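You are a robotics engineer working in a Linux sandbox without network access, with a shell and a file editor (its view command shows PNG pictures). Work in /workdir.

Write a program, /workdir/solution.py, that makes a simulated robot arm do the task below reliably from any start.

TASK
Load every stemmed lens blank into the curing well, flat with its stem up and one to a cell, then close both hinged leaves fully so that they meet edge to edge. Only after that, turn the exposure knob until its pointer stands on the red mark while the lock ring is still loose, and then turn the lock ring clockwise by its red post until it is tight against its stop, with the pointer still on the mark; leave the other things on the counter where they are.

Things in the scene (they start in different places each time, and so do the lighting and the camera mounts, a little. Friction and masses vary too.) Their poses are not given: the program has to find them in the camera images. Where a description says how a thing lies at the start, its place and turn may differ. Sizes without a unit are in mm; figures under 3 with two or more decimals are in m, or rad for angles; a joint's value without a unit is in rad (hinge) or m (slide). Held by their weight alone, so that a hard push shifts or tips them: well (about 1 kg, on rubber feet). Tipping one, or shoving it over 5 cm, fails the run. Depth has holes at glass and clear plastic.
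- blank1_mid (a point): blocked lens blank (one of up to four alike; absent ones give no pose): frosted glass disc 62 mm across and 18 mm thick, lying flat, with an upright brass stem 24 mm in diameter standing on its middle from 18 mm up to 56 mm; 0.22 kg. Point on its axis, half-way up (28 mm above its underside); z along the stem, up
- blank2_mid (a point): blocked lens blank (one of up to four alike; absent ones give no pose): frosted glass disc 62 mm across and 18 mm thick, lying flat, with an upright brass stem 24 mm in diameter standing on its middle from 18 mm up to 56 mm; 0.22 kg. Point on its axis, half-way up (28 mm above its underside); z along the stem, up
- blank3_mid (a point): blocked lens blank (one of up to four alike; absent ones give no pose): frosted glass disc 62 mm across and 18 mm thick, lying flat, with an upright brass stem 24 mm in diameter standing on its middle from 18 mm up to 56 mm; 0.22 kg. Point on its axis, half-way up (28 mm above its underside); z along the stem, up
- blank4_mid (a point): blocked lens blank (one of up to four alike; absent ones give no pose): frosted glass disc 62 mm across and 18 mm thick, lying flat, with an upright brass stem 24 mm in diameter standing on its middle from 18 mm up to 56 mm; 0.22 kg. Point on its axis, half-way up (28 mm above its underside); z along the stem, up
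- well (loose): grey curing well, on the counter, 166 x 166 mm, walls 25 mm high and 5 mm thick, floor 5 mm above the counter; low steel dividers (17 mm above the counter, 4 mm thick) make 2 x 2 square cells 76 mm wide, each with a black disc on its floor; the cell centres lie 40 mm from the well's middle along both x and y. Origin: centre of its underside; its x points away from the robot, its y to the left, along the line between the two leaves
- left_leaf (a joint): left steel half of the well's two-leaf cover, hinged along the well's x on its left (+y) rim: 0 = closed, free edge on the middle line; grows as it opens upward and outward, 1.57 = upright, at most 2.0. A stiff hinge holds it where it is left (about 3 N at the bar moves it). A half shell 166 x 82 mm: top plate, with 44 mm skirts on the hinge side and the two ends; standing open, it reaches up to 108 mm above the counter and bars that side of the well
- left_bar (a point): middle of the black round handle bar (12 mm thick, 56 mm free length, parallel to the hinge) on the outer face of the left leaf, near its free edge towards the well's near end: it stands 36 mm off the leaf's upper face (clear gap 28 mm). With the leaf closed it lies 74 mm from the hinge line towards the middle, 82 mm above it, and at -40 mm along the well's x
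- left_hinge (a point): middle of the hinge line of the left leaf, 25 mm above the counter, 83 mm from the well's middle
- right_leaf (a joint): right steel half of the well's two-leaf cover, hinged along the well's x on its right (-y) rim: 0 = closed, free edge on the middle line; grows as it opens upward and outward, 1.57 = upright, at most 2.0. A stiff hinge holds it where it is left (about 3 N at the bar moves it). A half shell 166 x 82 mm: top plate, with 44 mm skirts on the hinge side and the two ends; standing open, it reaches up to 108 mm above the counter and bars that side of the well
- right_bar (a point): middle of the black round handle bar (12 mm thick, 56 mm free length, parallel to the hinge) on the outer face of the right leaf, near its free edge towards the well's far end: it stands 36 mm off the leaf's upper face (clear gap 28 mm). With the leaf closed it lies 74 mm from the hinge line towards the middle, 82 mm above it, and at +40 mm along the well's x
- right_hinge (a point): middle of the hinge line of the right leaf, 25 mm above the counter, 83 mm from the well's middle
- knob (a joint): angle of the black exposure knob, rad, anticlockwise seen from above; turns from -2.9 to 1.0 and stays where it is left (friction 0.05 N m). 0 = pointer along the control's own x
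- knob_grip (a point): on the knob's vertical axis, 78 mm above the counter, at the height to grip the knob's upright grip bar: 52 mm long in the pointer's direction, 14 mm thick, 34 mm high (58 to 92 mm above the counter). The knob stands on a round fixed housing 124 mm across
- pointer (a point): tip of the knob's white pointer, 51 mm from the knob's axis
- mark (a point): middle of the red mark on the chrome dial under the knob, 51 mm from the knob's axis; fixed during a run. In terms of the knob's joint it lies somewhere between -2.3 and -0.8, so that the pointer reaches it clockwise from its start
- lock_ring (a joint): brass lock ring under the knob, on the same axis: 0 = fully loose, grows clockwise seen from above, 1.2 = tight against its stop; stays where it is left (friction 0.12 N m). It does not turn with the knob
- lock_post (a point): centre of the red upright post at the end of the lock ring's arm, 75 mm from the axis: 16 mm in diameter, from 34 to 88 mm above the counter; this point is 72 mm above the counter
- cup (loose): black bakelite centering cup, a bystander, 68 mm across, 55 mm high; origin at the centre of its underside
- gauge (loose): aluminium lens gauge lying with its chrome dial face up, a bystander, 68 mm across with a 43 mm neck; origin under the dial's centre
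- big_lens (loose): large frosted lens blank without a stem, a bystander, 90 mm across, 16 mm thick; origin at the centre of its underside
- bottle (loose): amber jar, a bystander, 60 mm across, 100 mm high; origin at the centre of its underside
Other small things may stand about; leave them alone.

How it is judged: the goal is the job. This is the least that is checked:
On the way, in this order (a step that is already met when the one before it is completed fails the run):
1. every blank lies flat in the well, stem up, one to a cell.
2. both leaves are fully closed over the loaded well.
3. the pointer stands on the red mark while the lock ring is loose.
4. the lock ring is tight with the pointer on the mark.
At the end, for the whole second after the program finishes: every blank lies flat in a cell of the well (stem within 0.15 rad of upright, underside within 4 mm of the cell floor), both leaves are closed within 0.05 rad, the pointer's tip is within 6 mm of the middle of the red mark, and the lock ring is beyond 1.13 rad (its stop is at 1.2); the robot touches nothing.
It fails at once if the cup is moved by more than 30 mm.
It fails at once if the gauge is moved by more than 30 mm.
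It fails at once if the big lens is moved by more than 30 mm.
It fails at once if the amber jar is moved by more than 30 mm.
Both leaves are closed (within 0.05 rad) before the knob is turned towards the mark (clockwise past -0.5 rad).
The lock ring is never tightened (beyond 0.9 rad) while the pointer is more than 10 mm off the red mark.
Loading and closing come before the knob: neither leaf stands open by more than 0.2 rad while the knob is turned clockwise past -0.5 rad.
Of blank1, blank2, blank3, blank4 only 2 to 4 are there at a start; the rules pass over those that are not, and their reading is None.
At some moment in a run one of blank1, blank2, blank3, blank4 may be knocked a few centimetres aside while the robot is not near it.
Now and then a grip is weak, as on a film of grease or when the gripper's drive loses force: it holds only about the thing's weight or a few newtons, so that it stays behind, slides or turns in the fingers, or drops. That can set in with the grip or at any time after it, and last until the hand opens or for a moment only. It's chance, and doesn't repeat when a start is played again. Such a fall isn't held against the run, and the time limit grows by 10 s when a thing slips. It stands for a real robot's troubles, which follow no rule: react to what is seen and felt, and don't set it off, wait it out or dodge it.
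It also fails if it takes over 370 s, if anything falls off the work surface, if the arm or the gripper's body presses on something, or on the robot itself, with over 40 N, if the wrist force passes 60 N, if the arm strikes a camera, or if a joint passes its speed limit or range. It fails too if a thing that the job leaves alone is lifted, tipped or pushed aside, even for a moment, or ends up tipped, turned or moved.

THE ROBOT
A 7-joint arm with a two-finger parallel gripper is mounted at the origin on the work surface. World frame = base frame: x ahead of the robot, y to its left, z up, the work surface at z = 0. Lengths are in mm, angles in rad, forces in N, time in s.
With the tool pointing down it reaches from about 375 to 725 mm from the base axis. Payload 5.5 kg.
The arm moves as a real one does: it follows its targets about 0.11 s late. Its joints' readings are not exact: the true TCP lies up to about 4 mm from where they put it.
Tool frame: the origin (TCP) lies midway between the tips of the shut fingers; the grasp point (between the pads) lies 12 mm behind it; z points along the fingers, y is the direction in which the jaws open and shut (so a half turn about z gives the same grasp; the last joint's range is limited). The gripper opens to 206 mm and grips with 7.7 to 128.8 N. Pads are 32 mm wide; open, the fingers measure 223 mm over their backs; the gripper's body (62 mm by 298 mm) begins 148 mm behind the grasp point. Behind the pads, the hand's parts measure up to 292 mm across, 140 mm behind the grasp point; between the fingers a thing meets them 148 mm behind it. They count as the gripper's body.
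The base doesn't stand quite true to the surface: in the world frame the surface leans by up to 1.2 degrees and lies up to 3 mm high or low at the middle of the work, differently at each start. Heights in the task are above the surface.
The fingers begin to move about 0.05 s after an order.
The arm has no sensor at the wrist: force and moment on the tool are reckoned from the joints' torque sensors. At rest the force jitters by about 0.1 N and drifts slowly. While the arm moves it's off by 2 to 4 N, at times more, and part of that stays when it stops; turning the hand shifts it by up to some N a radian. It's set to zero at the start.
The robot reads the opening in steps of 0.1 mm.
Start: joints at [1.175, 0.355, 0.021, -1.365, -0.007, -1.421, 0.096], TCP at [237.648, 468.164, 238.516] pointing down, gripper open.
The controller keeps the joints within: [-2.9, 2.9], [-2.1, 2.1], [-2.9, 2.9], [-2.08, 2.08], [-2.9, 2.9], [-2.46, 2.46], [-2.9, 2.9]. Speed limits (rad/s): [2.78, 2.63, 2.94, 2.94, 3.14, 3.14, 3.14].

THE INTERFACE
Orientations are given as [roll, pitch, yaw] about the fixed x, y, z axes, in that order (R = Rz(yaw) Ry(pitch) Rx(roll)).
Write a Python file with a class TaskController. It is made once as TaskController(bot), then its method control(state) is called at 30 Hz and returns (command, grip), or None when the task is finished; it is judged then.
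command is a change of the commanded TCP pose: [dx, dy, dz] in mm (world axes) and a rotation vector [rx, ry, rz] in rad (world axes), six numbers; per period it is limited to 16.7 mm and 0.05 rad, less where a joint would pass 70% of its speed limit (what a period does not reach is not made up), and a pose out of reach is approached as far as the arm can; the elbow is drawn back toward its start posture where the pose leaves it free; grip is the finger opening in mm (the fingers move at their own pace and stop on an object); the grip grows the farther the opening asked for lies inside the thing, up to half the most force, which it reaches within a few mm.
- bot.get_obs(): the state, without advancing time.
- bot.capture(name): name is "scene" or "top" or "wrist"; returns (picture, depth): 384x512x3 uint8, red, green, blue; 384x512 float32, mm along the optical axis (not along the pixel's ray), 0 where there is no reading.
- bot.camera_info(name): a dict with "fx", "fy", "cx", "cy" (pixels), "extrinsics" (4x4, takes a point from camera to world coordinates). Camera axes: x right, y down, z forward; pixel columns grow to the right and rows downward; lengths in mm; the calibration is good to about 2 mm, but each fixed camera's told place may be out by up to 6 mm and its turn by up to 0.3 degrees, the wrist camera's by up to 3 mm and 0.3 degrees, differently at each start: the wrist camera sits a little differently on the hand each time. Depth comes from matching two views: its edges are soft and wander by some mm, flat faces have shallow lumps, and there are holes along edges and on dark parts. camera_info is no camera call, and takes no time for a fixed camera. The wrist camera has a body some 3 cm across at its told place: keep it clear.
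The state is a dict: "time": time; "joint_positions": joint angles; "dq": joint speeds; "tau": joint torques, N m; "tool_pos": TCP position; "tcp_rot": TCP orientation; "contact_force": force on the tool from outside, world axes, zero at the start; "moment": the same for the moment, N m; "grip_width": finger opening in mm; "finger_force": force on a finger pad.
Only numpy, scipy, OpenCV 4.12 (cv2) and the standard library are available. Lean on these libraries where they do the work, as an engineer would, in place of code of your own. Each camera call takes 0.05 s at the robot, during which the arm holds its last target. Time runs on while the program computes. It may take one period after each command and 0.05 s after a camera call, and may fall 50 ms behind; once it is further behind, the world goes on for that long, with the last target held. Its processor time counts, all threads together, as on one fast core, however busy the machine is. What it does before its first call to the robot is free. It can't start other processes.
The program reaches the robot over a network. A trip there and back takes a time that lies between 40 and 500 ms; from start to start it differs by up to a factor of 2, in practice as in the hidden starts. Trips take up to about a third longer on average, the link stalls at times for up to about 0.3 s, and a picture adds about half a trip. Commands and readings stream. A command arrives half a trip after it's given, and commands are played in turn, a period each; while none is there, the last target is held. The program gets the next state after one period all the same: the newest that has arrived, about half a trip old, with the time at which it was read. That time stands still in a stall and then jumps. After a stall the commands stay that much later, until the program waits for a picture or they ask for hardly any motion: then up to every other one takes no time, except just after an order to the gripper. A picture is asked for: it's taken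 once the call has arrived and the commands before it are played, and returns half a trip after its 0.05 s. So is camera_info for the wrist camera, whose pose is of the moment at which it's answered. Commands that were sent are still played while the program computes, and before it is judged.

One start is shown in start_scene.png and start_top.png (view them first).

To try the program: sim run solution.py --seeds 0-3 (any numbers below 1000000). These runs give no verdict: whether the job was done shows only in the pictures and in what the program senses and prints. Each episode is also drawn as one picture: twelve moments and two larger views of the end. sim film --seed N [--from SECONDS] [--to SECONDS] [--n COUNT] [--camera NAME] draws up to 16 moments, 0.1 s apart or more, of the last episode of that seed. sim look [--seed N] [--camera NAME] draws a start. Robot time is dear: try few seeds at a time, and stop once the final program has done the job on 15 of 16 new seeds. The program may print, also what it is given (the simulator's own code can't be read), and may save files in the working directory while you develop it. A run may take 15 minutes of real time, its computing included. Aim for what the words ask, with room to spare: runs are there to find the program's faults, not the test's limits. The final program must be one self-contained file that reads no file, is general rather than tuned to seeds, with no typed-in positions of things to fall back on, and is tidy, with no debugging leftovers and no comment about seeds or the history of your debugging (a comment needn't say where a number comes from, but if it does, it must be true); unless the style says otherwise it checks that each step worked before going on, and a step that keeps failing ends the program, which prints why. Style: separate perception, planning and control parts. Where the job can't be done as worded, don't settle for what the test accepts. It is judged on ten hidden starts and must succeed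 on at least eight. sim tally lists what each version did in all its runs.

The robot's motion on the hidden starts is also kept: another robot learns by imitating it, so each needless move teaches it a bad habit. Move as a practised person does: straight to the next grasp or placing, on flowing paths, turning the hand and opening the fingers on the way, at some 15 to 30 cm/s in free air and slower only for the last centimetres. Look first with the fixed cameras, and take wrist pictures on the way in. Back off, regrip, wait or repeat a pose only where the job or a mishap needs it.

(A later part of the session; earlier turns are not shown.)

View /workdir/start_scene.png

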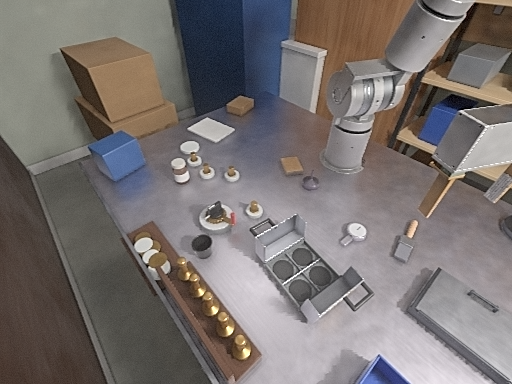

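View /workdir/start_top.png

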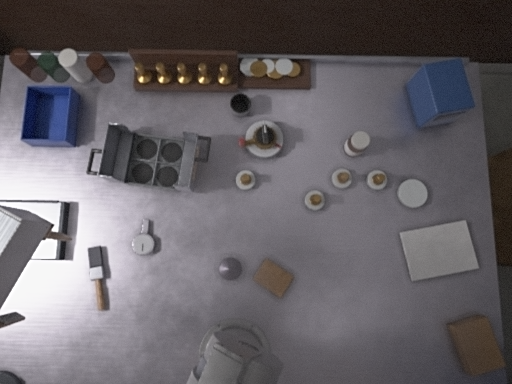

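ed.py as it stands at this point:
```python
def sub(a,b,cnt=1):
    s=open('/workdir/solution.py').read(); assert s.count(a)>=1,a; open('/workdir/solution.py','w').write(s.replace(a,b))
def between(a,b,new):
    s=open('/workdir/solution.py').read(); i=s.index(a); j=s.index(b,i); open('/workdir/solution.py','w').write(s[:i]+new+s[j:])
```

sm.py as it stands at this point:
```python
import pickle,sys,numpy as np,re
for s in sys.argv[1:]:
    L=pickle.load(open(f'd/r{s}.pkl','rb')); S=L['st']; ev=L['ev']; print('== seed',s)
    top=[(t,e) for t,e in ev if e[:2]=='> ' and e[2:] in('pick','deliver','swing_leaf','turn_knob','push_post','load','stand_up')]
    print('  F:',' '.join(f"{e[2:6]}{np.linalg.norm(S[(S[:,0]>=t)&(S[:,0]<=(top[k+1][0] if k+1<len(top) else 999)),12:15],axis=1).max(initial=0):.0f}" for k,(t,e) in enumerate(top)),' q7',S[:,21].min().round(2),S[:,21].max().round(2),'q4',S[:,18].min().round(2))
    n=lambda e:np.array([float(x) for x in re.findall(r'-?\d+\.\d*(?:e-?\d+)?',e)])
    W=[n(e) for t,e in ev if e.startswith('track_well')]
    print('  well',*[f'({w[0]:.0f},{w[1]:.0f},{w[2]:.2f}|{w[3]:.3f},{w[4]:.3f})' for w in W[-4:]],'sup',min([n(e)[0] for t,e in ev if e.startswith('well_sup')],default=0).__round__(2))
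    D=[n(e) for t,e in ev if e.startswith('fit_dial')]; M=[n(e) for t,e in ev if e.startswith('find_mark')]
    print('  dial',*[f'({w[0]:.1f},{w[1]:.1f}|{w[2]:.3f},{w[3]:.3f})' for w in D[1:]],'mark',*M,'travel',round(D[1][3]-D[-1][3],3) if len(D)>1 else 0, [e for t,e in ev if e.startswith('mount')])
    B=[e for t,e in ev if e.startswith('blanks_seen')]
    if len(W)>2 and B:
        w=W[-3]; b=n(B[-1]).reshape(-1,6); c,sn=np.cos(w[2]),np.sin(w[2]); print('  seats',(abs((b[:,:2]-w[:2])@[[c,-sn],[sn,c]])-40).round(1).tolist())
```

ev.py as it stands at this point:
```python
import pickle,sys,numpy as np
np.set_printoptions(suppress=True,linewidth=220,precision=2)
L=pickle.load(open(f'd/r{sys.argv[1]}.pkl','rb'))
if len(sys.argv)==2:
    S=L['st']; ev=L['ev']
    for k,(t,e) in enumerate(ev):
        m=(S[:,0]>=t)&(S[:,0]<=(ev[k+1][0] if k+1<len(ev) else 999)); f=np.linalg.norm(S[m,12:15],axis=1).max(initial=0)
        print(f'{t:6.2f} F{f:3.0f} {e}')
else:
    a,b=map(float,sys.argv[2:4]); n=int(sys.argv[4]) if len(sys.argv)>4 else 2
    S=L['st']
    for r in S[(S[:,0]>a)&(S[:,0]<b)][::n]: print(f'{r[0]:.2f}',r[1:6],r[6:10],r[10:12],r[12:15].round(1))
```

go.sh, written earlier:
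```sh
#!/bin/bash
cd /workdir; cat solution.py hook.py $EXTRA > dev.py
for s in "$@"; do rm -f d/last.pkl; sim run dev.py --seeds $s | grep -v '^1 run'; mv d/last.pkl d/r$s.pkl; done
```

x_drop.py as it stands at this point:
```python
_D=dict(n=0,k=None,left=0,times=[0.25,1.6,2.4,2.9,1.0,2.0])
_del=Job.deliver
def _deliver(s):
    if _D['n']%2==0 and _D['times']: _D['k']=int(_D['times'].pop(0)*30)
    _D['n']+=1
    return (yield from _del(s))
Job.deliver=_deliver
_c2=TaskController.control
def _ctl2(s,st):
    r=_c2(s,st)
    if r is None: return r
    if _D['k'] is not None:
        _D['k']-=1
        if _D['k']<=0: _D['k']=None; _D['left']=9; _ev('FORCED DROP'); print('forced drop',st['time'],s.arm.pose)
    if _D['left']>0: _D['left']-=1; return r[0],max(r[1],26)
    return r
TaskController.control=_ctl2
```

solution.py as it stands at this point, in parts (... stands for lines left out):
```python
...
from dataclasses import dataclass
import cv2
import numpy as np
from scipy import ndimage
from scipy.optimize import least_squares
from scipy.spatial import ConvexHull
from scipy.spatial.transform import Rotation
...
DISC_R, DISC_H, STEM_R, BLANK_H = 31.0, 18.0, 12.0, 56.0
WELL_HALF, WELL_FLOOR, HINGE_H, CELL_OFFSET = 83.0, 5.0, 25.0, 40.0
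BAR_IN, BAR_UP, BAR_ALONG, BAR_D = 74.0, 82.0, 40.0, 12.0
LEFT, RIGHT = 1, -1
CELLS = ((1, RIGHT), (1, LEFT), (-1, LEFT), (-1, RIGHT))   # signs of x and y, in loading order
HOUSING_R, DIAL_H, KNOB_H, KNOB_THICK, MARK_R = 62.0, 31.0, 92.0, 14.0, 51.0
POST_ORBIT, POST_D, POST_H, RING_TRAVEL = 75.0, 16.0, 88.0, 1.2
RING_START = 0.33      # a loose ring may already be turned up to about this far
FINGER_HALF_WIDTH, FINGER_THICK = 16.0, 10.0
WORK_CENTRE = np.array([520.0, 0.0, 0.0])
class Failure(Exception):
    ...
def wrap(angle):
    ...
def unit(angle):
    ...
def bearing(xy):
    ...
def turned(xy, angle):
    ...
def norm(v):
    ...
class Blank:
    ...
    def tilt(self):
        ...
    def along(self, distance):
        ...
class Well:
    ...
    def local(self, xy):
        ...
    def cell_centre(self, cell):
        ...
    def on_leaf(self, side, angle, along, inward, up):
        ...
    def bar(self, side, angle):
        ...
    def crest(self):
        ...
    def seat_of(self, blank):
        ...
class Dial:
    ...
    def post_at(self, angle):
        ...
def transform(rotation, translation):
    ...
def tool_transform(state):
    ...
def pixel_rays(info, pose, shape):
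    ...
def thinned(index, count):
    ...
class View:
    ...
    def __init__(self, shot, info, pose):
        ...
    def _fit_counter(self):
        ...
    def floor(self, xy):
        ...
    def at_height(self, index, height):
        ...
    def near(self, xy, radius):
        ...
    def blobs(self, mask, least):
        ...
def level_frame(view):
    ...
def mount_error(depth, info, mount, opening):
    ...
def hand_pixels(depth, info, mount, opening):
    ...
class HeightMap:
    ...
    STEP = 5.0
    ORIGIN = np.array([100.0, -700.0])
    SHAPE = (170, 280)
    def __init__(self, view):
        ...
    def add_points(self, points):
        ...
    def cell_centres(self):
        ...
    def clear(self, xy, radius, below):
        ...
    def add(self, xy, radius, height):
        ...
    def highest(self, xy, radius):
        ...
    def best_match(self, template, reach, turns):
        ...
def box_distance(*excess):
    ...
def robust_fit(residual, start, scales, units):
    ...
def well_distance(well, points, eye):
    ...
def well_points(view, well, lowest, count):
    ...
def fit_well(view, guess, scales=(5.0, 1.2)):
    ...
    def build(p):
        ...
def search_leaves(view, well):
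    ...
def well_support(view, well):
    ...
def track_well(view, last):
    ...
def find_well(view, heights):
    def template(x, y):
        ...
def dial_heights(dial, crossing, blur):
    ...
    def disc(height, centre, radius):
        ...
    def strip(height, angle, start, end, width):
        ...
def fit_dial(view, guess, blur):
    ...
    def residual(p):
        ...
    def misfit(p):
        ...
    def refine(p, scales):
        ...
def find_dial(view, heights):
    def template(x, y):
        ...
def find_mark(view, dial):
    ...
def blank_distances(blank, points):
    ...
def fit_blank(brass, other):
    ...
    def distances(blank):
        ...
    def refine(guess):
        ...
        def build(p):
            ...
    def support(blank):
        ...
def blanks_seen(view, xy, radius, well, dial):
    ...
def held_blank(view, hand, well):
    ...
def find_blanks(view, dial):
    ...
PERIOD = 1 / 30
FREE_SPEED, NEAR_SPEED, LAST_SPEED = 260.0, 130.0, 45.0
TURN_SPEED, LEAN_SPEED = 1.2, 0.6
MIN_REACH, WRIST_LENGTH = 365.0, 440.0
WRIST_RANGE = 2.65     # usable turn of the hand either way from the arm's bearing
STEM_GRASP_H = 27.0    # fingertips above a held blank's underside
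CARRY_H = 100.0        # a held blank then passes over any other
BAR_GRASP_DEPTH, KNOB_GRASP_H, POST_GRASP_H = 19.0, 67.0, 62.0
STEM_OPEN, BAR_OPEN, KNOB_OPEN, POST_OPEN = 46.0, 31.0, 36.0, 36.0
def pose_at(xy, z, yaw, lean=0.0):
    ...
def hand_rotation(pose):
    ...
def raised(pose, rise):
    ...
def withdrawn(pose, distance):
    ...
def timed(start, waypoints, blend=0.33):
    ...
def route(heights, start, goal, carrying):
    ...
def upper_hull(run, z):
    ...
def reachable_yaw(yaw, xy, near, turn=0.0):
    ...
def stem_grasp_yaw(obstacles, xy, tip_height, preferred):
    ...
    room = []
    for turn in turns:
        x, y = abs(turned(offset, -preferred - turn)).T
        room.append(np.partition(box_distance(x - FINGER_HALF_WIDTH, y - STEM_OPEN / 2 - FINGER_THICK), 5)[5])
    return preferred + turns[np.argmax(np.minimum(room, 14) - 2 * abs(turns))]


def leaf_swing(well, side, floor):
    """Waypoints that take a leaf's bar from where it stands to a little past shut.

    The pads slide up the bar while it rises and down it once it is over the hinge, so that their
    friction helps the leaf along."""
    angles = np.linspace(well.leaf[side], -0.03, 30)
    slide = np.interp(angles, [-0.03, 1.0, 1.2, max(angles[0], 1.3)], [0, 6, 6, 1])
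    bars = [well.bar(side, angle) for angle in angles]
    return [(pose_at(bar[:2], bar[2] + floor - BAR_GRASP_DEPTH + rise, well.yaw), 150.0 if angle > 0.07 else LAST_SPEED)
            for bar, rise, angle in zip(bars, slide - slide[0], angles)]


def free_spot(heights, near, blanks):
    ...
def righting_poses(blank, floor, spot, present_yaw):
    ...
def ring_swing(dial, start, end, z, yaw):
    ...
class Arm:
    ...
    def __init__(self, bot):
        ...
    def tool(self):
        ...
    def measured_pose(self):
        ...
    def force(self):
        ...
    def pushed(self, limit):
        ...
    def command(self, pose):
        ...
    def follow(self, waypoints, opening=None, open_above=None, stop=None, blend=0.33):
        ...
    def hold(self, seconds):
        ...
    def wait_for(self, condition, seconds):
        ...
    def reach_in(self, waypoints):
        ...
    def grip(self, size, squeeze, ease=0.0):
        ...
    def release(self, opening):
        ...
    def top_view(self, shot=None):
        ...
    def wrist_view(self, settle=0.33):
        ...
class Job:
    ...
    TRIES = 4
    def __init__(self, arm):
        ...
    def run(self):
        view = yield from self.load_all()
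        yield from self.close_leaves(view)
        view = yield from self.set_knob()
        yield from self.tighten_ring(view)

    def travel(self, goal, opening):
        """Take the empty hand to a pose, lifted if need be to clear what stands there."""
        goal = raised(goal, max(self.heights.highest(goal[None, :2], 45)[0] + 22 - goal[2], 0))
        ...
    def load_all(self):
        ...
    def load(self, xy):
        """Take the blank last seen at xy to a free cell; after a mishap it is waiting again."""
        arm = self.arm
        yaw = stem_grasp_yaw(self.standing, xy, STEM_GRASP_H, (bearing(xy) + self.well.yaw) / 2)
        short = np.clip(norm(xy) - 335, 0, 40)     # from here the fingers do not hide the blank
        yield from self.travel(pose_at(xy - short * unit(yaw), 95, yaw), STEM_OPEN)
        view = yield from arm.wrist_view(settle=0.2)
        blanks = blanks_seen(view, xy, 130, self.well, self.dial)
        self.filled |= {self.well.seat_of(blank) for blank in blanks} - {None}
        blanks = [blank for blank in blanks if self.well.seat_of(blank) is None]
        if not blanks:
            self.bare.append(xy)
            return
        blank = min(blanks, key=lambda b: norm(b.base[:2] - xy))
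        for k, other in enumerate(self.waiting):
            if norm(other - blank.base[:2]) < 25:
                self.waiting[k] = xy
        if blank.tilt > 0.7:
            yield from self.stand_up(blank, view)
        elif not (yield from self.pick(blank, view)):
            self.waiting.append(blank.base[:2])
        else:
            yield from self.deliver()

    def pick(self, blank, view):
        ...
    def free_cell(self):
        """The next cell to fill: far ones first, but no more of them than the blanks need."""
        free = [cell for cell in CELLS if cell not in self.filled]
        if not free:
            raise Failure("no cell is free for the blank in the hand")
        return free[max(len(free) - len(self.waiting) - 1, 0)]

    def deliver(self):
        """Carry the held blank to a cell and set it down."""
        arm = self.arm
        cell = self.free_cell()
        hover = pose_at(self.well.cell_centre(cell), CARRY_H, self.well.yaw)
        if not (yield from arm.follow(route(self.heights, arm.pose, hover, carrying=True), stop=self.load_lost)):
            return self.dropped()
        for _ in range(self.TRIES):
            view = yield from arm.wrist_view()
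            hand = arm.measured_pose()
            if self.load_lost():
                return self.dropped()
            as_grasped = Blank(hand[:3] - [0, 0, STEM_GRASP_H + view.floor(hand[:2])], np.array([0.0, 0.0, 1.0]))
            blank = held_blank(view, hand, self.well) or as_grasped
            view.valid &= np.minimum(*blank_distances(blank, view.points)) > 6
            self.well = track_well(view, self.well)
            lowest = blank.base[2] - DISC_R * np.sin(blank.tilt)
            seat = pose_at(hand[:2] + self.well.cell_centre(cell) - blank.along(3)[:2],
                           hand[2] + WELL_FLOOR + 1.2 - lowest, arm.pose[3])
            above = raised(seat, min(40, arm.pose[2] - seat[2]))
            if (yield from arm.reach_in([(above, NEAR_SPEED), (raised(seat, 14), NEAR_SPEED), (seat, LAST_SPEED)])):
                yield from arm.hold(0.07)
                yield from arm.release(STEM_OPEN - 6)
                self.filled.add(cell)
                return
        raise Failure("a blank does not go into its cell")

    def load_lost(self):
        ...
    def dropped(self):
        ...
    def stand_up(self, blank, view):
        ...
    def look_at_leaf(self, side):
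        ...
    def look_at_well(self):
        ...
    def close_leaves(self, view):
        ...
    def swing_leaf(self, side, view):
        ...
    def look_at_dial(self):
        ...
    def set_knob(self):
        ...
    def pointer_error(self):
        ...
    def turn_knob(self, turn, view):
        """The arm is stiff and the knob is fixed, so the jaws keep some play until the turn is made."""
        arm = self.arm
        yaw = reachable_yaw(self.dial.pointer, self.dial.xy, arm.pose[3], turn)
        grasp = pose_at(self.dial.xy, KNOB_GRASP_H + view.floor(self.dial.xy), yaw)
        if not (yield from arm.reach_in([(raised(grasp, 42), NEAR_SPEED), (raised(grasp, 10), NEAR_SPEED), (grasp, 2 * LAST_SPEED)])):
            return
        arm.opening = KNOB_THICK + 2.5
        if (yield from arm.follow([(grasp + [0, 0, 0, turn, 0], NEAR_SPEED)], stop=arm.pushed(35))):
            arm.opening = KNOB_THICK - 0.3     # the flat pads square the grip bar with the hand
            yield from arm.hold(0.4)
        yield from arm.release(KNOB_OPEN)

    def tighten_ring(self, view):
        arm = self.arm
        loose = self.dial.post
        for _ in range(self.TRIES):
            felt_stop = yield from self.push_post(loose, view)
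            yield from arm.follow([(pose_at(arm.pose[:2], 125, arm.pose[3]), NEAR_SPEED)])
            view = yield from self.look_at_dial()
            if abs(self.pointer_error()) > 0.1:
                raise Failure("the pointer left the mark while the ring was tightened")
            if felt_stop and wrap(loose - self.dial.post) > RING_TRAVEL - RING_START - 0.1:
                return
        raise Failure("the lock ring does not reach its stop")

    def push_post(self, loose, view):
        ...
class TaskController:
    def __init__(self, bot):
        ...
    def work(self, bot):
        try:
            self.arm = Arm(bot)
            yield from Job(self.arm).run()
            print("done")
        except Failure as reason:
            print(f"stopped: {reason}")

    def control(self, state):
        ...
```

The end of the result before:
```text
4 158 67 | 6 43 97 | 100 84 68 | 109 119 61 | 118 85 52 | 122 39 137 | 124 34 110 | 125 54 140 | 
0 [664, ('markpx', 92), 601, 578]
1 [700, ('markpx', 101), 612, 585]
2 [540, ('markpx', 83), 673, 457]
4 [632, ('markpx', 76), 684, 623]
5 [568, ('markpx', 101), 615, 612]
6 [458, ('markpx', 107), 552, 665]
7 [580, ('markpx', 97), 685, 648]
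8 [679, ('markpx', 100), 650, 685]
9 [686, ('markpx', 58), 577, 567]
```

```bash
cd /workdir; python3 - <<'E'
from ed import *
sub('''def leaf_swing(''','''def way_out(obstacles, pose):
    """Waypoints that take a grasped blank clear of anything tall beside or above its rim."""
    offset = obstacles[obstacles[:, 2] > 45, :2] - pose[:2]
    offset = offset[(norm(offset) > 26) & (norm(offset) < DISC_R + 11)]
    if len(offset) < 10:
        return []
    shift = -(DISC_R + 15 - norm(offset).min()) * unit(bearing(offset.mean(axis=0)))
    return [(raised(pose, 20), NEAR_SPEED), (pose_at(pose[:2] + shift, pose[2] + 28, pose[3]), NEAR_SPEED)]


def leaf_swing(''')
sub("            yield from self.deliver()\n","            yield from self.deliver(way_out(view.points[view.valid & view.solid], arm.pose))\n")
sub("def deliver(self):","def deliver(self, lift):")
sub("        if not (yield from arm.follow(route(self.heights, arm.pose, hover, carrying=True), stop=self.load_lost)):","        path = lift + route(self.heights, lift[-1][0] if lift else arm.pose, hover, carrying=True)\n        if not (yield from arm.follow(path, stop=self.load_lost)):")
sub("        yield from self.travel(pose_at(xy - short * unit(yaw), 95, yaw), STEM_OPEN)","        height = max(95, self.heights.highest(xy[None], 45)[0] + 15)\n        yield from self.travel(pose_at(xy - short * unit(yaw), height, yaw), STEM_OPEN)")
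E
sed -i 's/def _deliver(s):/def _deliver(s,l):/; s/_del(s))/_del(s,l))/' x_drop.py
./go.sh 124 122 103 113; python3 sm.py 124 122 103 113
```

```text
seed 124: ran (49.33 s, 1.06 s of it while the program computed)
  peaks (forces smoothed over 0.04 s; joint_speed as a share of its limit): {'wrist_N': 20.92, 'joint_speed': 0.36}
  printed:
    done
    trip 0.13 loads 2 swings 2 turns 1 pushes 1 false []
seed 124 drawn, picture: /workdir/pics/film_58_124.png
seed 122: ran (56.29 s, 1.14 s of it while the program computed)
  peaks (forces smoothed over 0.04 s; joint_speed as a share of its limit): {'wrist_N': 28.99, 'joint_speed': 0.35}
  printed:
    done
    trip 0.15 loads 3 swings 2 turns 1 pushes 1 false []
seed 122 drawn, picture: /workdir/pics/film_59_122.png
seed 103: ran (58.85 s, 1.12 s of it while the program computed)
  peaks (forces smoothed over 0.04 s; joint_speed as a share of its limit): {'wrist_N': 21.31, 'joint_speed': 0.35}
  printed:
    done
    trip 0.21 loads 3 swings 2 turns 1 pushes 1 false []
seed 103 drawn, picture: /workdir/pics/film_60_103.png
seed 113: ran (46.78 s, 1.02 s of it while the program computed)
  peaks (forces smoothed over 0.04 s; joint_speed as a share of its limit): {'wrist_N': 21.63, 'joint_speed': 0.35}
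  printed:
    done
    trip 0.13 loads 2 swings 2 turns 1 pushes 1 false []
seed 113 drawn, picture: /workdir/pics/film_61_113.png
== seed 124
  F: load5 pick4 deli6 load5 pick5 deli8 swin10 swin14 turn26 push20  q7 -0.73 1.86 q4 -2.0
  well (498,184,0.09|1.700,1.837) (499,181,0.09|1.690,1.836) (498,185,0.10|0.007,1.833) (495,187,0.09|0.008,0.007) sup 0.96
  dial (644.7,-156.6|0.257,2.449) (643.4,-159.1|-1.706,2.466) (643.4,-158.1|-1.707,1.321) mark [-1.71650022] travel 1.128 ['mount_error -> [-1.72  0.31  0.  ]']
  seats [[1.0, -1.0], [0.2, 2.1]]
== seed 122
  F: load5 pick5 deli6 load4 pick3 deli9 load7 pick4 deli7 swin17 swin23 turn32 push22  q7 -0.56 1.96 q4 -1.88
  well (593,96,-0.11|1.806,1.668) (591,93,-0.11|1.809,1.671) (594,97,-0.11|-0.002,1.670) (593,97,-0.11|0.000,0.002) sup 0.97
  dial (625.7,-208.4|0.131,2.103) (624.4,-210.2|-1.191,2.099) (623.9,-209.8|-1.185,1.118) mark [-1.19107952] travel 0.985 ['mount_error -> [-0.65  0.59  0.  ]']
  seats [[-0.7, 2.2], [0.1, -2.0], [-0.4, -1.9]]
== seed 103
  F: load4 pick4 deli7 load5 pick5 deli7 load5 pick5 deli7 swin11 swin14 turn22 push17  q7 -0.47 2.28 q4 -1.92
  well (571,155,0.12|1.686,1.632) (569,152,0.12|1.689,1.638) (570,156,0.14|-0.007,1.641) (568,157,0.13|-0.005,-0.004) sup 0.97
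  dial (548.1,-276.1|-0.425,1.578) (548.1,-274.7|-1.524,1.603) (549.2,-274.0|-1.547,0.624) mark [-1.53297094] travel 0.954 ['mount_error -> [-1.01  1.56  0.  ]']
  seats [[-0.2, 0.5], [1.6, -8.2], [-0.4, -2.0]]
== seed 113
  F: load5 pick3 deli6 load5 pick4 deli8 swin9 swin13 turn27 push14  q7 -0.47 2.64 q4 -2.01
  well (485,91,0.03|1.678,1.723) (483,88,0.03|1.675,1.720) (484,91,0.04|-0.000,1.716) (482,91,0.04|0.001,0.001) sup 0.97
  dial (584.9,-190.9|-0.650,1.326) (584.6,-189.8|-1.948,1.333) (584.7,-188.5|-1.957,0.396) mark [-1.95449579] travel 0.93 ['mount_error -> [2.51 0.38 0.  ]']
  seats [[-1.4, -0.7], [-0.4, 1.3]]
```

```bash
cd /workdir; for s in 122 113; do t=$(python3 ev.py $s | grep '> turn_knob' | awk '{print $1}'); python3 ev.py $s $(python3 -c "print($t+1.3,$t+4.2)") 3; echo; done;  t=$(python3 ev.py 122 | grep '> swing' | awk "NR==2{print \$1}"); python3 ev.py 122 $(python3 -c "print($t+1.0,$t+4.3)") 3
```

```text
45.63 [ 625.67 -208.4    63.8     0.13   36.  ] [ 627.86 -208.1    81.      0.13] [35.95  0.  ] [-0.2 -0.8  0.5]
45.73 [ 625.67 -208.4    63.7     0.13   16.5 ] [ 624.79 -206.74   69.94    0.13] [35.95  0.  ] [-0.  -1.2 -0.2]
45.83 [ 625.67 -208.4    63.7     0.12   16.5 ] [ 623.85 -206.33   64.11    0.13] [35.95  0.  ] [-0.6 -1.1 -0.4]
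45.94 [ 625.67 -208.4    63.7     0.07   16.5 ] [ 625.09 -206.86   63.33    0.13] [35.95  0.  ] [ 0.4 -1.6  1.3]
46.03 [ 625.67 -208.4    63.7    -0.03   16.5 ] [ 625.27 -206.99   63.33    0.13] [22.9  0. ] [-0.3 -1.3  0.9]
46.13 [ 625.67 -208.4    63.7    -0.15   16.5 ] [ 625.34 -208.63   63.53    0.11] [17.33  0.74] [ 1.  -1.9  0.6]
46.23 [ 625.67 -208.4    63.7    -0.27   16.5 ] [ 624.68 -209.89   63.7     0.05] [16.58  1.3 ] [ 1.3 -1.8 -0.6]
46.33 [ 625.67 -208.4    63.7    -0.39   16.5 ] [ 625.05 -210.28   63.83   -0.04] [16.58  1.89] [-1.4 -1.4 -2.1]
46.43 [ 625.67 -208.4    63.7    -0.51   16.5 ] [ 625.55 -210.4    63.68   -0.16] [16.58  2.02] [-3.5  1.2  2.2]
46.53 [ 625.67 -208.4    63.7    -0.63   16.5 ] [ 626.17 -210.59   63.58   -0.28] [16.58  2.41] [-4.5 -0.7  1.9]
46.63 [ 625.67 -208.4    63.7    -0.75   16.5 ] [ 626.17 -210.71   63.56   -0.4 ] [16.58  2.51] [-4.6 -0.7  2. ]
46.73 [ 625.67 -208.4    63.7    -0.87   16.5 ] [ 626.12 -210.86   63.57   -0.52] [16.58  2.52] [-4.6 -1.9  1.2]
46.83 [ 625.67 -208.4    63.7    -0.99   16.5 ] [ 626.07 -211.     63.59   -0.64] [16.58  2.63] [-4.4 -2.5  1.8]
46.93 [ 625.67 -208.4    63.7    -1.1    16.5 ] [ 626.   -211.12   63.6    -0.76] [16.58  2.69] [-4.8 -2.2  1.3]
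47.03 [ 625.67 -208.4    63.7    -1.17   16.5 ] [ 625.92 -211.23   63.61   -0.88] [16.58  2.64] [-6.4 -2.9  2. ]
47.13 [ 625.67 -208.4    63.7    -1.19   16.5 ] [ 625.83 -211.34   63.62   -1.  ] [16.58  2.54] [-6.9 -1.8  1.5]
47.23 [ 625.67 -208.4    63.7    -1.19   16.5 ] [ 625.74 -211.45   63.62   -1.1 ] [16.58  2.52] [-7.6 -1.9  2.1]
47.33 [ 625.67 -208.4    63.7    -1.19   13.7 ] [ 625.69 -211.49   63.58   -1.16] [16.58  2.51] [-7.4 -0.3  4. ]
47.43 [ 625.67 -208.4    63.7    -1.19   13.7 ] [ 625.71 -211.44   63.58   -1.18] [16.58  2.52] [-8.2 -0.9  4.9]
47.53 [ 625.67 -208.4    63.7    -1.19   13.7 ] [ 625.68 -210.76   63.27   -1.19] [14.66  7.53] [-16.5  -4.7  16.1]
47.63 [ 625.67 -208.4    63.7    -1.19   13.7 ] [ 625.4  -210.99   62.65   -1.19] [14.02 10.48] [-17.4  -5.7  21.2]
47.66 [ 625.67 -208.4    63.7    -1.19   36.  ] [ 625.38 -210.98   62.57   -1.19] [14.02 12.56] [-16.6  -5.8  26.3]
47.66 [ 625.67 -208.4    63.73   -1.19   36.  ] [ 625.38 -210.98   62.57   -1.19] [14.02 12.56] [-16.6  -5.8  26.3]
47.94 [ 625.67 -208.4    65.03   -1.19   36.  ] [ 625.27 -210.9    62.67   -1.19] [14.02 13.08] [ -6.2 -11.   10.2]
48.04 [ 625.67 -208.4    70.63   -1.19   36.  ] [ 625.26 -210.94   62.65   -1.19] [14.02 13.26] [-6.7 -8.3 11.6]
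48.14 [ 625.67 -208.4    81.21   -1.19   36.  ] [ 625.7  -207.97   61.82   -1.19] [27.71  0.  ] [-1.7 -1.2  0.5]
48.24 [ 625.19 -207.58   93.68   -1.19   36.  ] [ 625.92 -205.9    61.5    -1.19] [34.99  0.  ] [-1.5 -1.  -0.3]
48.34 [ 621.6  -201.49  104.06   -1.17   36.  ] [ 625.85 -206.36   62.7    -1.19] [35.84  0.  ] [-1.  -0.4 -1.2]
48.43 [ 612.83 -186.59  110.64   -1.14   36.  ] [ 626.98 -208.02   65.53   -1.19] [35.95  0.  ] [-0.1 -1.3 -1.6]

36.81 [ 584.9  -190.95   69.07   -0.65   36.  ] [ 583.78 -190.29   77.51   -0.65] [35.95  0.  ] [-0.3 -2.9 -0. ]
36.91 [ 584.9  -190.95   69.07   -0.66   16.5 ] [ 582.26 -189.28   70.4    -0.65] [35.95  0.  ] [-1.2 -2.8 -0.4]
37.01 [ 584.9  -190.95   69.07   -0.69   16.5 ] [ 583.76 -189.67   68.96   -0.65] [35.95  0.  ] [-0.1 -2.7  1.3]
37.11 [ 584.9  -190.95   69.07   -0.78   16.5 ] [ 584.58 -190.26   68.74   -0.65] [25.68  0.  ] [-1.  -3.   0.7]
37.21 [ 584.9  -190.95   69.07   -0.89   16.5 ] [ 584.78 -190.47   68.66   -0.67] [17.66  0.  ] [-1.4 -2.9  0.9]
37.31 [ 584.9  -190.95   69.07   -1.01   16.5 ] [ 584.71 -190.6    68.69   -0.71] [16.69  3.3 ] [ 5.8  1.1 -0.9]
37.41 [ 584.9  -190.95   69.07   -1.13   16.5 ] [ 584.71 -190.58   68.67   -0.81] [16.58  4.18] [ 4.6  4.9 -2.8]
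37.51 [ 584.9  -190.95   69.07   -1.25   16.5 ] [ 585.17 -191.09   68.59   -0.92] [16.58  3.21] [0.9 6.4 0.8]
37.61 [ 584.9  -190.95   69.07   -1.37   16.5 ] [ 585.96 -192.29   68.61   -1.04] [16.58  1.5 ] [ 0.9  1.4 -0.7]
37.71 [ 584.9  -190.95   69.07   -1.49   16.5 ] [ 586.44 -193.16   68.66   -1.16] [16.58  1.3 ] [0.3 0.8 0.3]
37.81 [ 584.9  -190.95   69.07   -1.61   16.5 ] [ 586.35 -193.21   68.66   -1.28] [16.48  1.25] [0.1 0.9 1. ]
37.91 [ 584.9  -190.95   69.07   -1.73   16.5 ] [ 586.39 -193.27   68.66   -1.4 ] [16.48  1.22] [-0.1 -0.4  0.9]
38.01 [ 584.9  -190.95   69.07   -1.84   16.5 ] [ 586.41 -193.37   68.65   -1.52] [16.48  1.22] [-0.7  0.4  1.1]
38.11 [ 584.9  -190.95   69.07   -1.92   16.5 ] [ 586.08 -193.47   68.63   -1.64] [16.58  1.81] [-2.1  1.   2.6]
38.21 [ 584.9  -190.95   69.07   -1.95   16.5 ] [ 585.7  -193.51   68.6    -1.76] [16.58  2.32] [-3.  -0.6  3.5]
38.31 [ 584.9  -190.95   69.07   -1.95   16.5 ] [ 585.35 -193.56   68.53   -1.86] [16.58  2.7 ] [-4.5  0.7  4. ]
38.41 [ 584.9  -190.95   69.07   -1.95   13.7 ] [ 585.12 -193.63   68.4    -1.92] [16.58  2.79] [-4.7  1.5  5. ]
38.51 [ 584.9  -190.95   69.07   -1.95   13.7 ] [ 585.19 -193.42   68.35   -1.95] [16.58  2.29] [-7.9 -3.2  5.4]
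38.61 [ 584.9  -190.95   69.07   -1.95   13.7 ] [ 585.22 -192.57   67.65   -1.96] [14.45  4.8 ] [-13.2  -3.1   9.8]
38.71 [ 584.9  -190.95   69.07   -1.95   13.7 ] [ 585.05 -192.3    67.17   -1.95] [14.02 12.73] [-12.2  -3.6  21.3]
38.81 [ 584.9  -190.95   69.07   -1.95   36.  ] [ 584.88 -192.21   67.3    -1.95] [14.02 10.93] [  0.3 -10.7   1.9]
38.91 [ 584.9  -190.95   69.1    -1.95   36.  ] [ 584.9  -192.19   67.32   -1.95] [14.02 11.72] [ -1.  -10.5   0.7]
39.01 [ 584.9  -190.95   70.4    -1.95   36.  ] [ 584.68 -191.03   67.13   -1.96] [24.29  0.  ] [-2.3 -4.9  0.7]
39.11 [ 584.9  -190.95   76.     -1.95   36.  ] [ 584.37 -190.16   67.41   -1.95] [34.56  0.  ] [-2.3 -5.2  0.5]
39.21 [ 584.91 -190.89   86.56   -1.95   36.  ] [ 584.6  -190.26   68.43   -1.95] [35.84  0.  ] [-2.4 -4.7  0.1]
39.31 [ 585.55 -188.35   98.41   -1.95   36.  ] [ 585.93 -190.96   70.9    -1.95] [35.95  0.  ] [-2.6 -3.8 -0.5]
39.41 [ 588.25 -177.52  107.27   -1.93   36.  ] [ 583.46 -190.53   76.36   -1.96] [35.95  0.  ] [-2.3 -3.  -1.4]
39.51 [ 593.31 -157.29  112.45   -1.89   36.  ] [ 582.4  -189.91   87.83   -1.95] [35.95  0.  ] [-3.2 -3.7 -0.8]
39.61 [ 598.7  -135.74  115.59   -1.85   36.  ] [ 586.45 -188.    101.81   -1.95] [35.95  0.  ] [-2.8 -4.8  1.1]

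37.87 [615.13 -78.37  89.98  -0.11  31.  ] [613.22 -76.61 114.77  -0.11] [31.03  0.  ] [-1.7  0.4  1.5]
37.97 [615.13 -78.37  81.12  -0.11  31.  ] [615.8  -77.38 107.51  -0.11] [31.03  0.  ] [-0.  -0.2  0.6]
38.07 [615.13 -78.37  73.85  -0.11  31.  ] [615.62 -77.01  98.98  -0.11] [31.03  0.  ] [-0.5 -0.1  0.6]
38.17 [615.13 -78.37  70.04  -0.11  31.  ] [614.48 -76.56  89.52  -0.11] [31.03  0.  ] [-0.1 -0.8  0.8]
38.27 [615.13 -78.37  69.17  -0.11  31.  ] [614.72 -76.27  80.4   -0.11] [31.03  0.  ] [-0.1  0.3  0.1]
38.37 [615.13 -78.37  69.15  -0.11  12.5 ] [614.65 -76.99  73.07  -0.11] [31.03  0.  ] [ 0.7 -0.9  0. ]
38.47 [615.17 -77.95  69.74  -0.11  12.5 ] [614.28 -77.81  69.3   -0.11] [31.03  0.  ] [ 0.3 -0.7  0.1]
38.57 [615.67 -73.49  75.73  -0.11  12.5 ] [614.73 -77.95  68.83  -0.11] [29.21  0.  ] [-0.1 -0.2  0.5]
38.67 [616.69 -64.29  86.57  -0.11  12.5 ] [614.93 -78.82  68.97  -0.11] [15.41  3.72] [ 0.1 -8.8  3.1]
38.77 [617.9  -53.44  96.79  -0.11  12.5 ] [614.92 -79.85  69.09  -0.11] [12.95  4.34] [-2.  -7.9  2.6]
38.87 [619.24 -41.36 105.46  -0.11  12.5 ] [613.4  -78.63  71.37  -0.12] [12.63  1.54] [ 3.  -4.8 -3. ]
38.97 [620.72 -28.   111.87  -0.11  12.5 ] [612.32 -71.97  80.96  -0.12] [12.52  1.14] [-0.  -5.  -3.2]
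39.08 [622.31 -13.7  115.8   -0.11  12.5 ] [615.67 -57.58  95.37  -0.12] [12.52  1.56] [-3.  -3.9  0.2]
39.17 [623.95   1.06 117.33  -0.11  12.5 ] [619.65 -42.49 105.83  -0.11] [12.52  1.66] [-3.5 -4.8  1. ]
39.27 [625.6   15.91 116.76  -0.11  12.5 ] [622.03 -26.88 113.22  -0.11] [12.52  2.07] [-2.  -5.6  4.2]
39.37 [627.23  30.54 114.19  -0.11  12.5 ] [623.97 -11.85 116.97  -0.11] [12.52  1.61] [-0.8 -5.7  3. ]
39.47 [628.8   44.71 109.69  -0.11  12.5 ] [625.54   3.51 119.21  -0.11] [12.52  1.22] [-1.3 -3.8  1.5]
39.57 [630.3   58.17 103.37  -0.11  12.5 ] [627.15  18.77 119.9   -0.11] [12.52  1.05] [-2.  -3.   0.2]
39.67 [631.64  70.23  95.78  -0.11  12.5 ] [627.71  33.03 117.03  -0.11] [12.52  0.86] [-0.1 -3.7  2.3]
39.77 [632.47  77.7   90.11  -0.11  12.5 ] [627.17  46.66 110.95  -0.11] [12.52  0.75] [-0.6 -3.1  1.7]
39.87 [632.88  81.38  86.85  -0.11  12.5 ] [629.43  60.16 103.29  -0.11] [12.52  0.67] [-0.6 -3.   1.8]
39.97 [633.21  84.4   83.96  -0.11  12.5 ] [631.81  72.17  95.71  -0.11] [12.52  0.76] [-1.9 -2.2  0.7]
40.07 [633.37  85.86  82.52  -0.11  12.5 ] [633.21  79.86  90.15  -0.11] [12.52  0.72] [-2.  -2.4  0.8]
40.17 [633.39  85.99  82.4   -0.11  12.5 ] [634.03  81.96  87.2   -0.11] [12.63  4.64] [-2.4 -9.7  9.4]
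40.27 [633.39  85.99  82.4   -0.11  12.5 ] [634.53  82.03  85.52  -0.11] [12.63  7.64] [ -3.1 -16.1  15.7]
40.37 [633.39  85.99  82.4   -0.11  31.  ] [634.95  82.83  84.39  -0.11] [12.63  5.96] [ -1.9 -13.   11.7]
40.47 [633.39  85.99  82.43  -0.11  31.  ] [635.03  82.96  84.16  -0.11] [12.63  5.97] [ -2.4 -13.   10. ]
40.58 [633.39  85.99  83.73  -0.11  31.  ] [635.55  83.52  84.07  -0.11] [21.29  0.  ] [-0.1 -1.1  1.2]
40.67 [633.39  85.99  89.33  -0.11  31.  ] [635.37  84.18  83.85  -0.11] [29.85  0.  ] [-0.  -0.4  0.9]
40.77 [633.39  85.99  99.91  -0.11  31.  ] [634.86  84.57  83.56  -0.11] [30.82  0.  ] [-0.3 -0.5  1. ]
40.87 [633.39  85.99 112.7   -0.11  31.  ] [634.68  85.4   83.48  -0.11] [31.03  0.  ] [ 0.8 -0.5  0.8]
40.97 [633.39  85.99 124.51  -0.11  31.  ] [630.49  85.52  84.92  -0.11] [31.03  0.  ] [ 0.9 -0.8 -2.1]
41.07 [633.39  85.99 132.14  -0.11  31.  ] [629.27  86.51  94.96  -0.11] [31.03  0.  ] [-0.6 -0.7 -2.5]
```

```bash
cd /workdir; python3 - <<'E'
from ed import *
sub('''            arm.opening = KNOB_THICK - 0.3     # the flat pads square the grip bar with the hand
            yield from arm.hold(0.4)
''','''            # Give way to where the knob has drawn the hand; the flat pads then square its grip bar.
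            centred = pose_at(arm.measured_pose()[:2], grasp[2] + 1, arm.pose[3])
            yield from arm.follow([(centred, LAST_SPEED)], KNOB_THICK - 0.15, blend=0.15)
            yield from arm.hold(0.15)
''')
sub('''        view = yield from self.set_knob()
        yield from self.tighten_ring(view)
''','''        view = yield from self.set_knob()
        swung = yield from self.tighten_ring(view)
        print(f"done: {len(self.filled)} blanks seated, leaves at {self.well.leaf[LEFT]:.3f} and "
              f"{self.well.leaf[RIGHT]:.3f} rad, pointer {abs(self.pointer_error()) * MARK_R:.1f} mm from the mark, "
              f"ring turned {swung:.2f} rad to its stop")
''')
sub('''            print("done")
''','')
sub('''    def tighten_ring(self, view):
''','''    def tighten_ring(self, view):
        """Turn the ring against its stop; returns how far it went."""
''')
sub('''            if felt_stop and wrap(loose - self.dial.post) > RING_TRAVEL - RING_START - 0.1:
                return
''','''            swung = wrap(loose - self.dial.post)
            if felt_stop and swung > RING_TRAVEL - RING_START - 0.1:
                return swung
''')
E
cat > x_tilt.py <<'E'
_T=[np.array([19.,0]),np.array([-6,-20.])]
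_hb=held_blank
def held_blank(view,hand,well):
    b=_hb(view,hand,well)
    if _T and b is not None: b.base=b.base-np.r_[_T.pop(0),26]
    return b
E
EXTRA=x_tilt.py ./go.sh 1; python3 sm.py 1;  python3 ev.py 1 | grep -e blanks_seen -e held -e '> load' -e stand| cut -c1-250
sed -i 's/times=\[.*\])/times=[1.85,2.3,2.55])/' x_drop.py; EXTRA=x_drop.py ./go.sh 0; python3 sm.py 0; python3 ev.py 0 | grep -e DROP -e blanks_seen -e held -e '> load' -e stand| cut -c1-250
```

```text
seed 1: ran (65.98 s, 1.82 s of it while the program computed)
  peaks (forces smoothed over 0.04 s; joint_speed as a share of its limit): {'wrist_N': 17.02, 'joint_speed': 0.36}
  printed:
    done: 2 blanks seated, leaves at -0.008 and -0.008 rad, pointer 0.5 mm from the mark, ring turned 0.96 rad to its stop
    trip 0.13 loads 4 swings 2 turns 1 pushes 1 false []
seed 1 drawn, picture: /workdir/pics/film_62_1.png
== seed 1
  F: load5 pick7 deli7 load5 pick7 deli7 load6 pick4 deli6 load5 pick4 deli8 swin10 swin16 turn20 push21  q7 -1.14 1.85 q4 -1.96
  well (484,271,0.15|1.634,1.797) (484,274,0.15|1.643,1.808) (485,278,0.15|-0.008,1.812) (483,278,0.14|-0.008,-0.008) sup 0.86
  dial (640.5,-138.1|0.823,2.308) (640.4,-136.2|-1.118,2.303) (640.2,-136.5|-1.135,1.346) mark [-1.12465745] travel 0.961 ['mount_error -> [-0.95 -2.18  0.  ]']
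  seats [[2.9, 0.9], [1.1, 0.4]]
  0.00 F  5 > load
  4.17 F  4 blanks_seen -> [Blank(base=([ 491.34, -286.49,   -0.31]), axis=([0., 0., 1.])), Blank(base=([ 519.72, -172.81,   -0.34]), axis=([-0., -0.,  1.]))]
  9.44 F  0 held_blank -> Blank(base=([440.01, 315.  ,  77.29]), axis=([-0.01,  0.01,  1.  ]))
 10.87 F  5 > load
 14.18 F  0 blanks_seen -> [Blank(base=([ 494.78, -285.79,   -0.28]), axis=([-0.01,  0.  ,  1.  ]))]
 19.70 F  0 held_blank -> Blank(base=([452.32, 228.02,  76.83]), axis=([0., 0., 1.]))
 23.23 F  0 blanks_seen -> [Blank(base=([455.07, 306.72,  11.72]), axis=([-0.22, -0.02,  0.98])), Blank(base=([449.02, 207.99,  17.86]), axis=([-0.07,  0.41,  0.91]))]
 23.23 F  6 > load
 25.15 F  0 blanks_seen -> [Blank(base=([458.38, 306.06,  11.73]), axis=([-0.22, -0.05,  0.97])), Blank(base=([451.12, 208.41,  17.21]), axis=([-0.07,  0.41,  0.91]))]
 28.29 F  0 held_blank -> Blank(base=([447.72, 309.58,  73.72]), axis=([-0.21, -0.04,  0.98]))
 29.73 F  5 > load
 31.33 F  0 blanks_seen -> [Blank(base=([449.17, 208.24,  17.49]), axis=([-0.06,  0.42,  0.91])), Blank(base=([438.68, 308.82,   4.99]), axis=([-0.01,  0.  ,  1.  ]))]
 36.73 F  0 held_blank -> Blank(base=([437.67, 225.8 ,  74.26]), axis=([0.41, 0.05, 0.91]))
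 40.30 F  0 blanks_seen -> [Blank(base=([447.79, 227.6 ,   5.25]), axis=([0.  , 0.02, 1.  ])), Blank(base=([437.44, 308.25,   5.09]), axis=([0., 0., 1.]))]
seed 0: ran (96.98 s, 1.74 s of it while the program computed)
  peaks (forces smoothed over 0.04 s; joint_speed as a share of its limit): {'wrist_N': 31.55, 'joint_speed': 0.46}
  printed:
    forced drop 8.1917 [437.41  26.94 138.75  -0.3    0.  ]
    a blank slipped out of the fingers
    forced drop 23.8667 [356.78 154.41 100.    -0.21   0.  ]
    a blank slipped out of the fingers
    forced drop 39.3917 [401.68 215.45 156.23  -0.2    0.  ]
    a blank slipped out of the fingers
    done: 3 blanks seated, leaves at 0.002 and 0.009 rad, pointer 0.4 mm from the mark, ring turned 1.12 rad to its stop
    trip 0.16 loads 8 swings 2 turns 1 pushes 1 false []
seed 0 drawn, picture: /workdir/pics/film_63_0.png
== seed 0
  F: load9 pick9 deli10 load7 pick5 deli7 load8 pick7 deli13 load7 pick5 deli7 load8 pick8 deli10 load7 load7 stan11 load7 pick5 deli9 swin10 swin13 turn18 push34  q7 -0.82 2.55 q4 -2.07
  well (512,266,-0.18|1.626,1.824) (513,270,-0.17|1.623,1.828) (512,272,-0.17|-0.001,1.828) (511,275,-0.17|0.002,0.009) sup 0.96
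  dial (545.7,-72.8|0.710,2.264) (544.6,-75.1|-2.132,2.268) (545.9,-73.7|-2.131,1.146) mark [-2.12305053] travel 1.118 ['mount_error -> [-1.54  0.73  0.  ]']
  seats [[1.7, 1.0], [-0.6, -0.8], [8.0, 0.0]]
  0.00 F  9 > load
  4.67 F  0 blanks_seen -> [Blank(base=([ 329.83, -282.9 ,    0.13]), axis=([-0., -0.,  1.]))]
  8.19 F  8 FORCED DROP
  8.82 F  7 > load
 10.31 F  0 blanks_seen -> [Blank(base=([469.21,  45.91,  -0.05]), axis=([-0., -0.,  1.]))]
 15.10 F  0 held_blank -> Blank(base=([563.52, 299.58,  71.55]), axis=([-0., -0.,  1.]))
 16.57 F  8 > load
 19.85 F  0 blanks_seen -> [Blank(base=([ 572.14, -230.51,    0.06]), axis=([-0., -0.,  1.]))]
 23.87 F  8 FORCED DROP
 24.50 F  7 > load
 25.79 F  0 blanks_seen -> [Blank(base=([343.82, 160.03,   0.02]), axis=([ 0.01, -0.01,  1.  ]))]
 30.42 F  0 held_blank -> Blank(base=([480.56, 313.83,  73.61]), axis=([0., 0., 1.]))
 31.87 F  8 > load
 35.23 F  0 blanks_seen -> [Blank(base=([ 488.98, -261.85,    0.03]), axis=([-0., -0.,  1.]))]
 39.39 F  7 FORCED DROP
 40.02 F  7 > load
 41.77 F  5 blanks_seen -> [Blank(base=([560.09, 301.84,   5.41]), axis=([0., 0., 1.])), Blank(base=([482.09, 317.43,   5.19]), axis=([-0., -0.,  1.]))]
 43.76 F  0 blanks_seen -> [Blank(base=([560.05, 299.28,   5.33]), axis=([ 0.  , -0.01,  1.  ])), Blank(base=([481.65, 314.74,   5.44]), axis=([0.01, 0.01, 1.  ]))]
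 43.76 F  7 > load
 46.41 F  0 blanks_seen -> [Blank(base=([265.74, 223.53,  35.36]), axis=([ 0.87, -0.18, -0.46]))]
 46.41 F  7 > stand_up
 57.82 F  7 > load
 59.54 F  0 blanks_seen -> [Blank(base=([167.01, 484.7 ,  -0.01]), axis=([ 0., -0.,  1.]))]
 64.31 F  0 held_blank -> Blank(base=([466.39, 236.7 ,  70.62]), axis=([-0., -0.,  1.]))
 68.06 F  0 blanks_seen -> [Blank(base=([464.41, 236.57,   5.44]), axis=([0., 0., 1.])), Blank(base=([558.23, 301.47,   5.46]), axis=([-0.  , -0.01,  1.  ])), Blank(base=([472.35, 317.47,   5.44]), axis=([0.02, 0.  , 1.  ]))]
```

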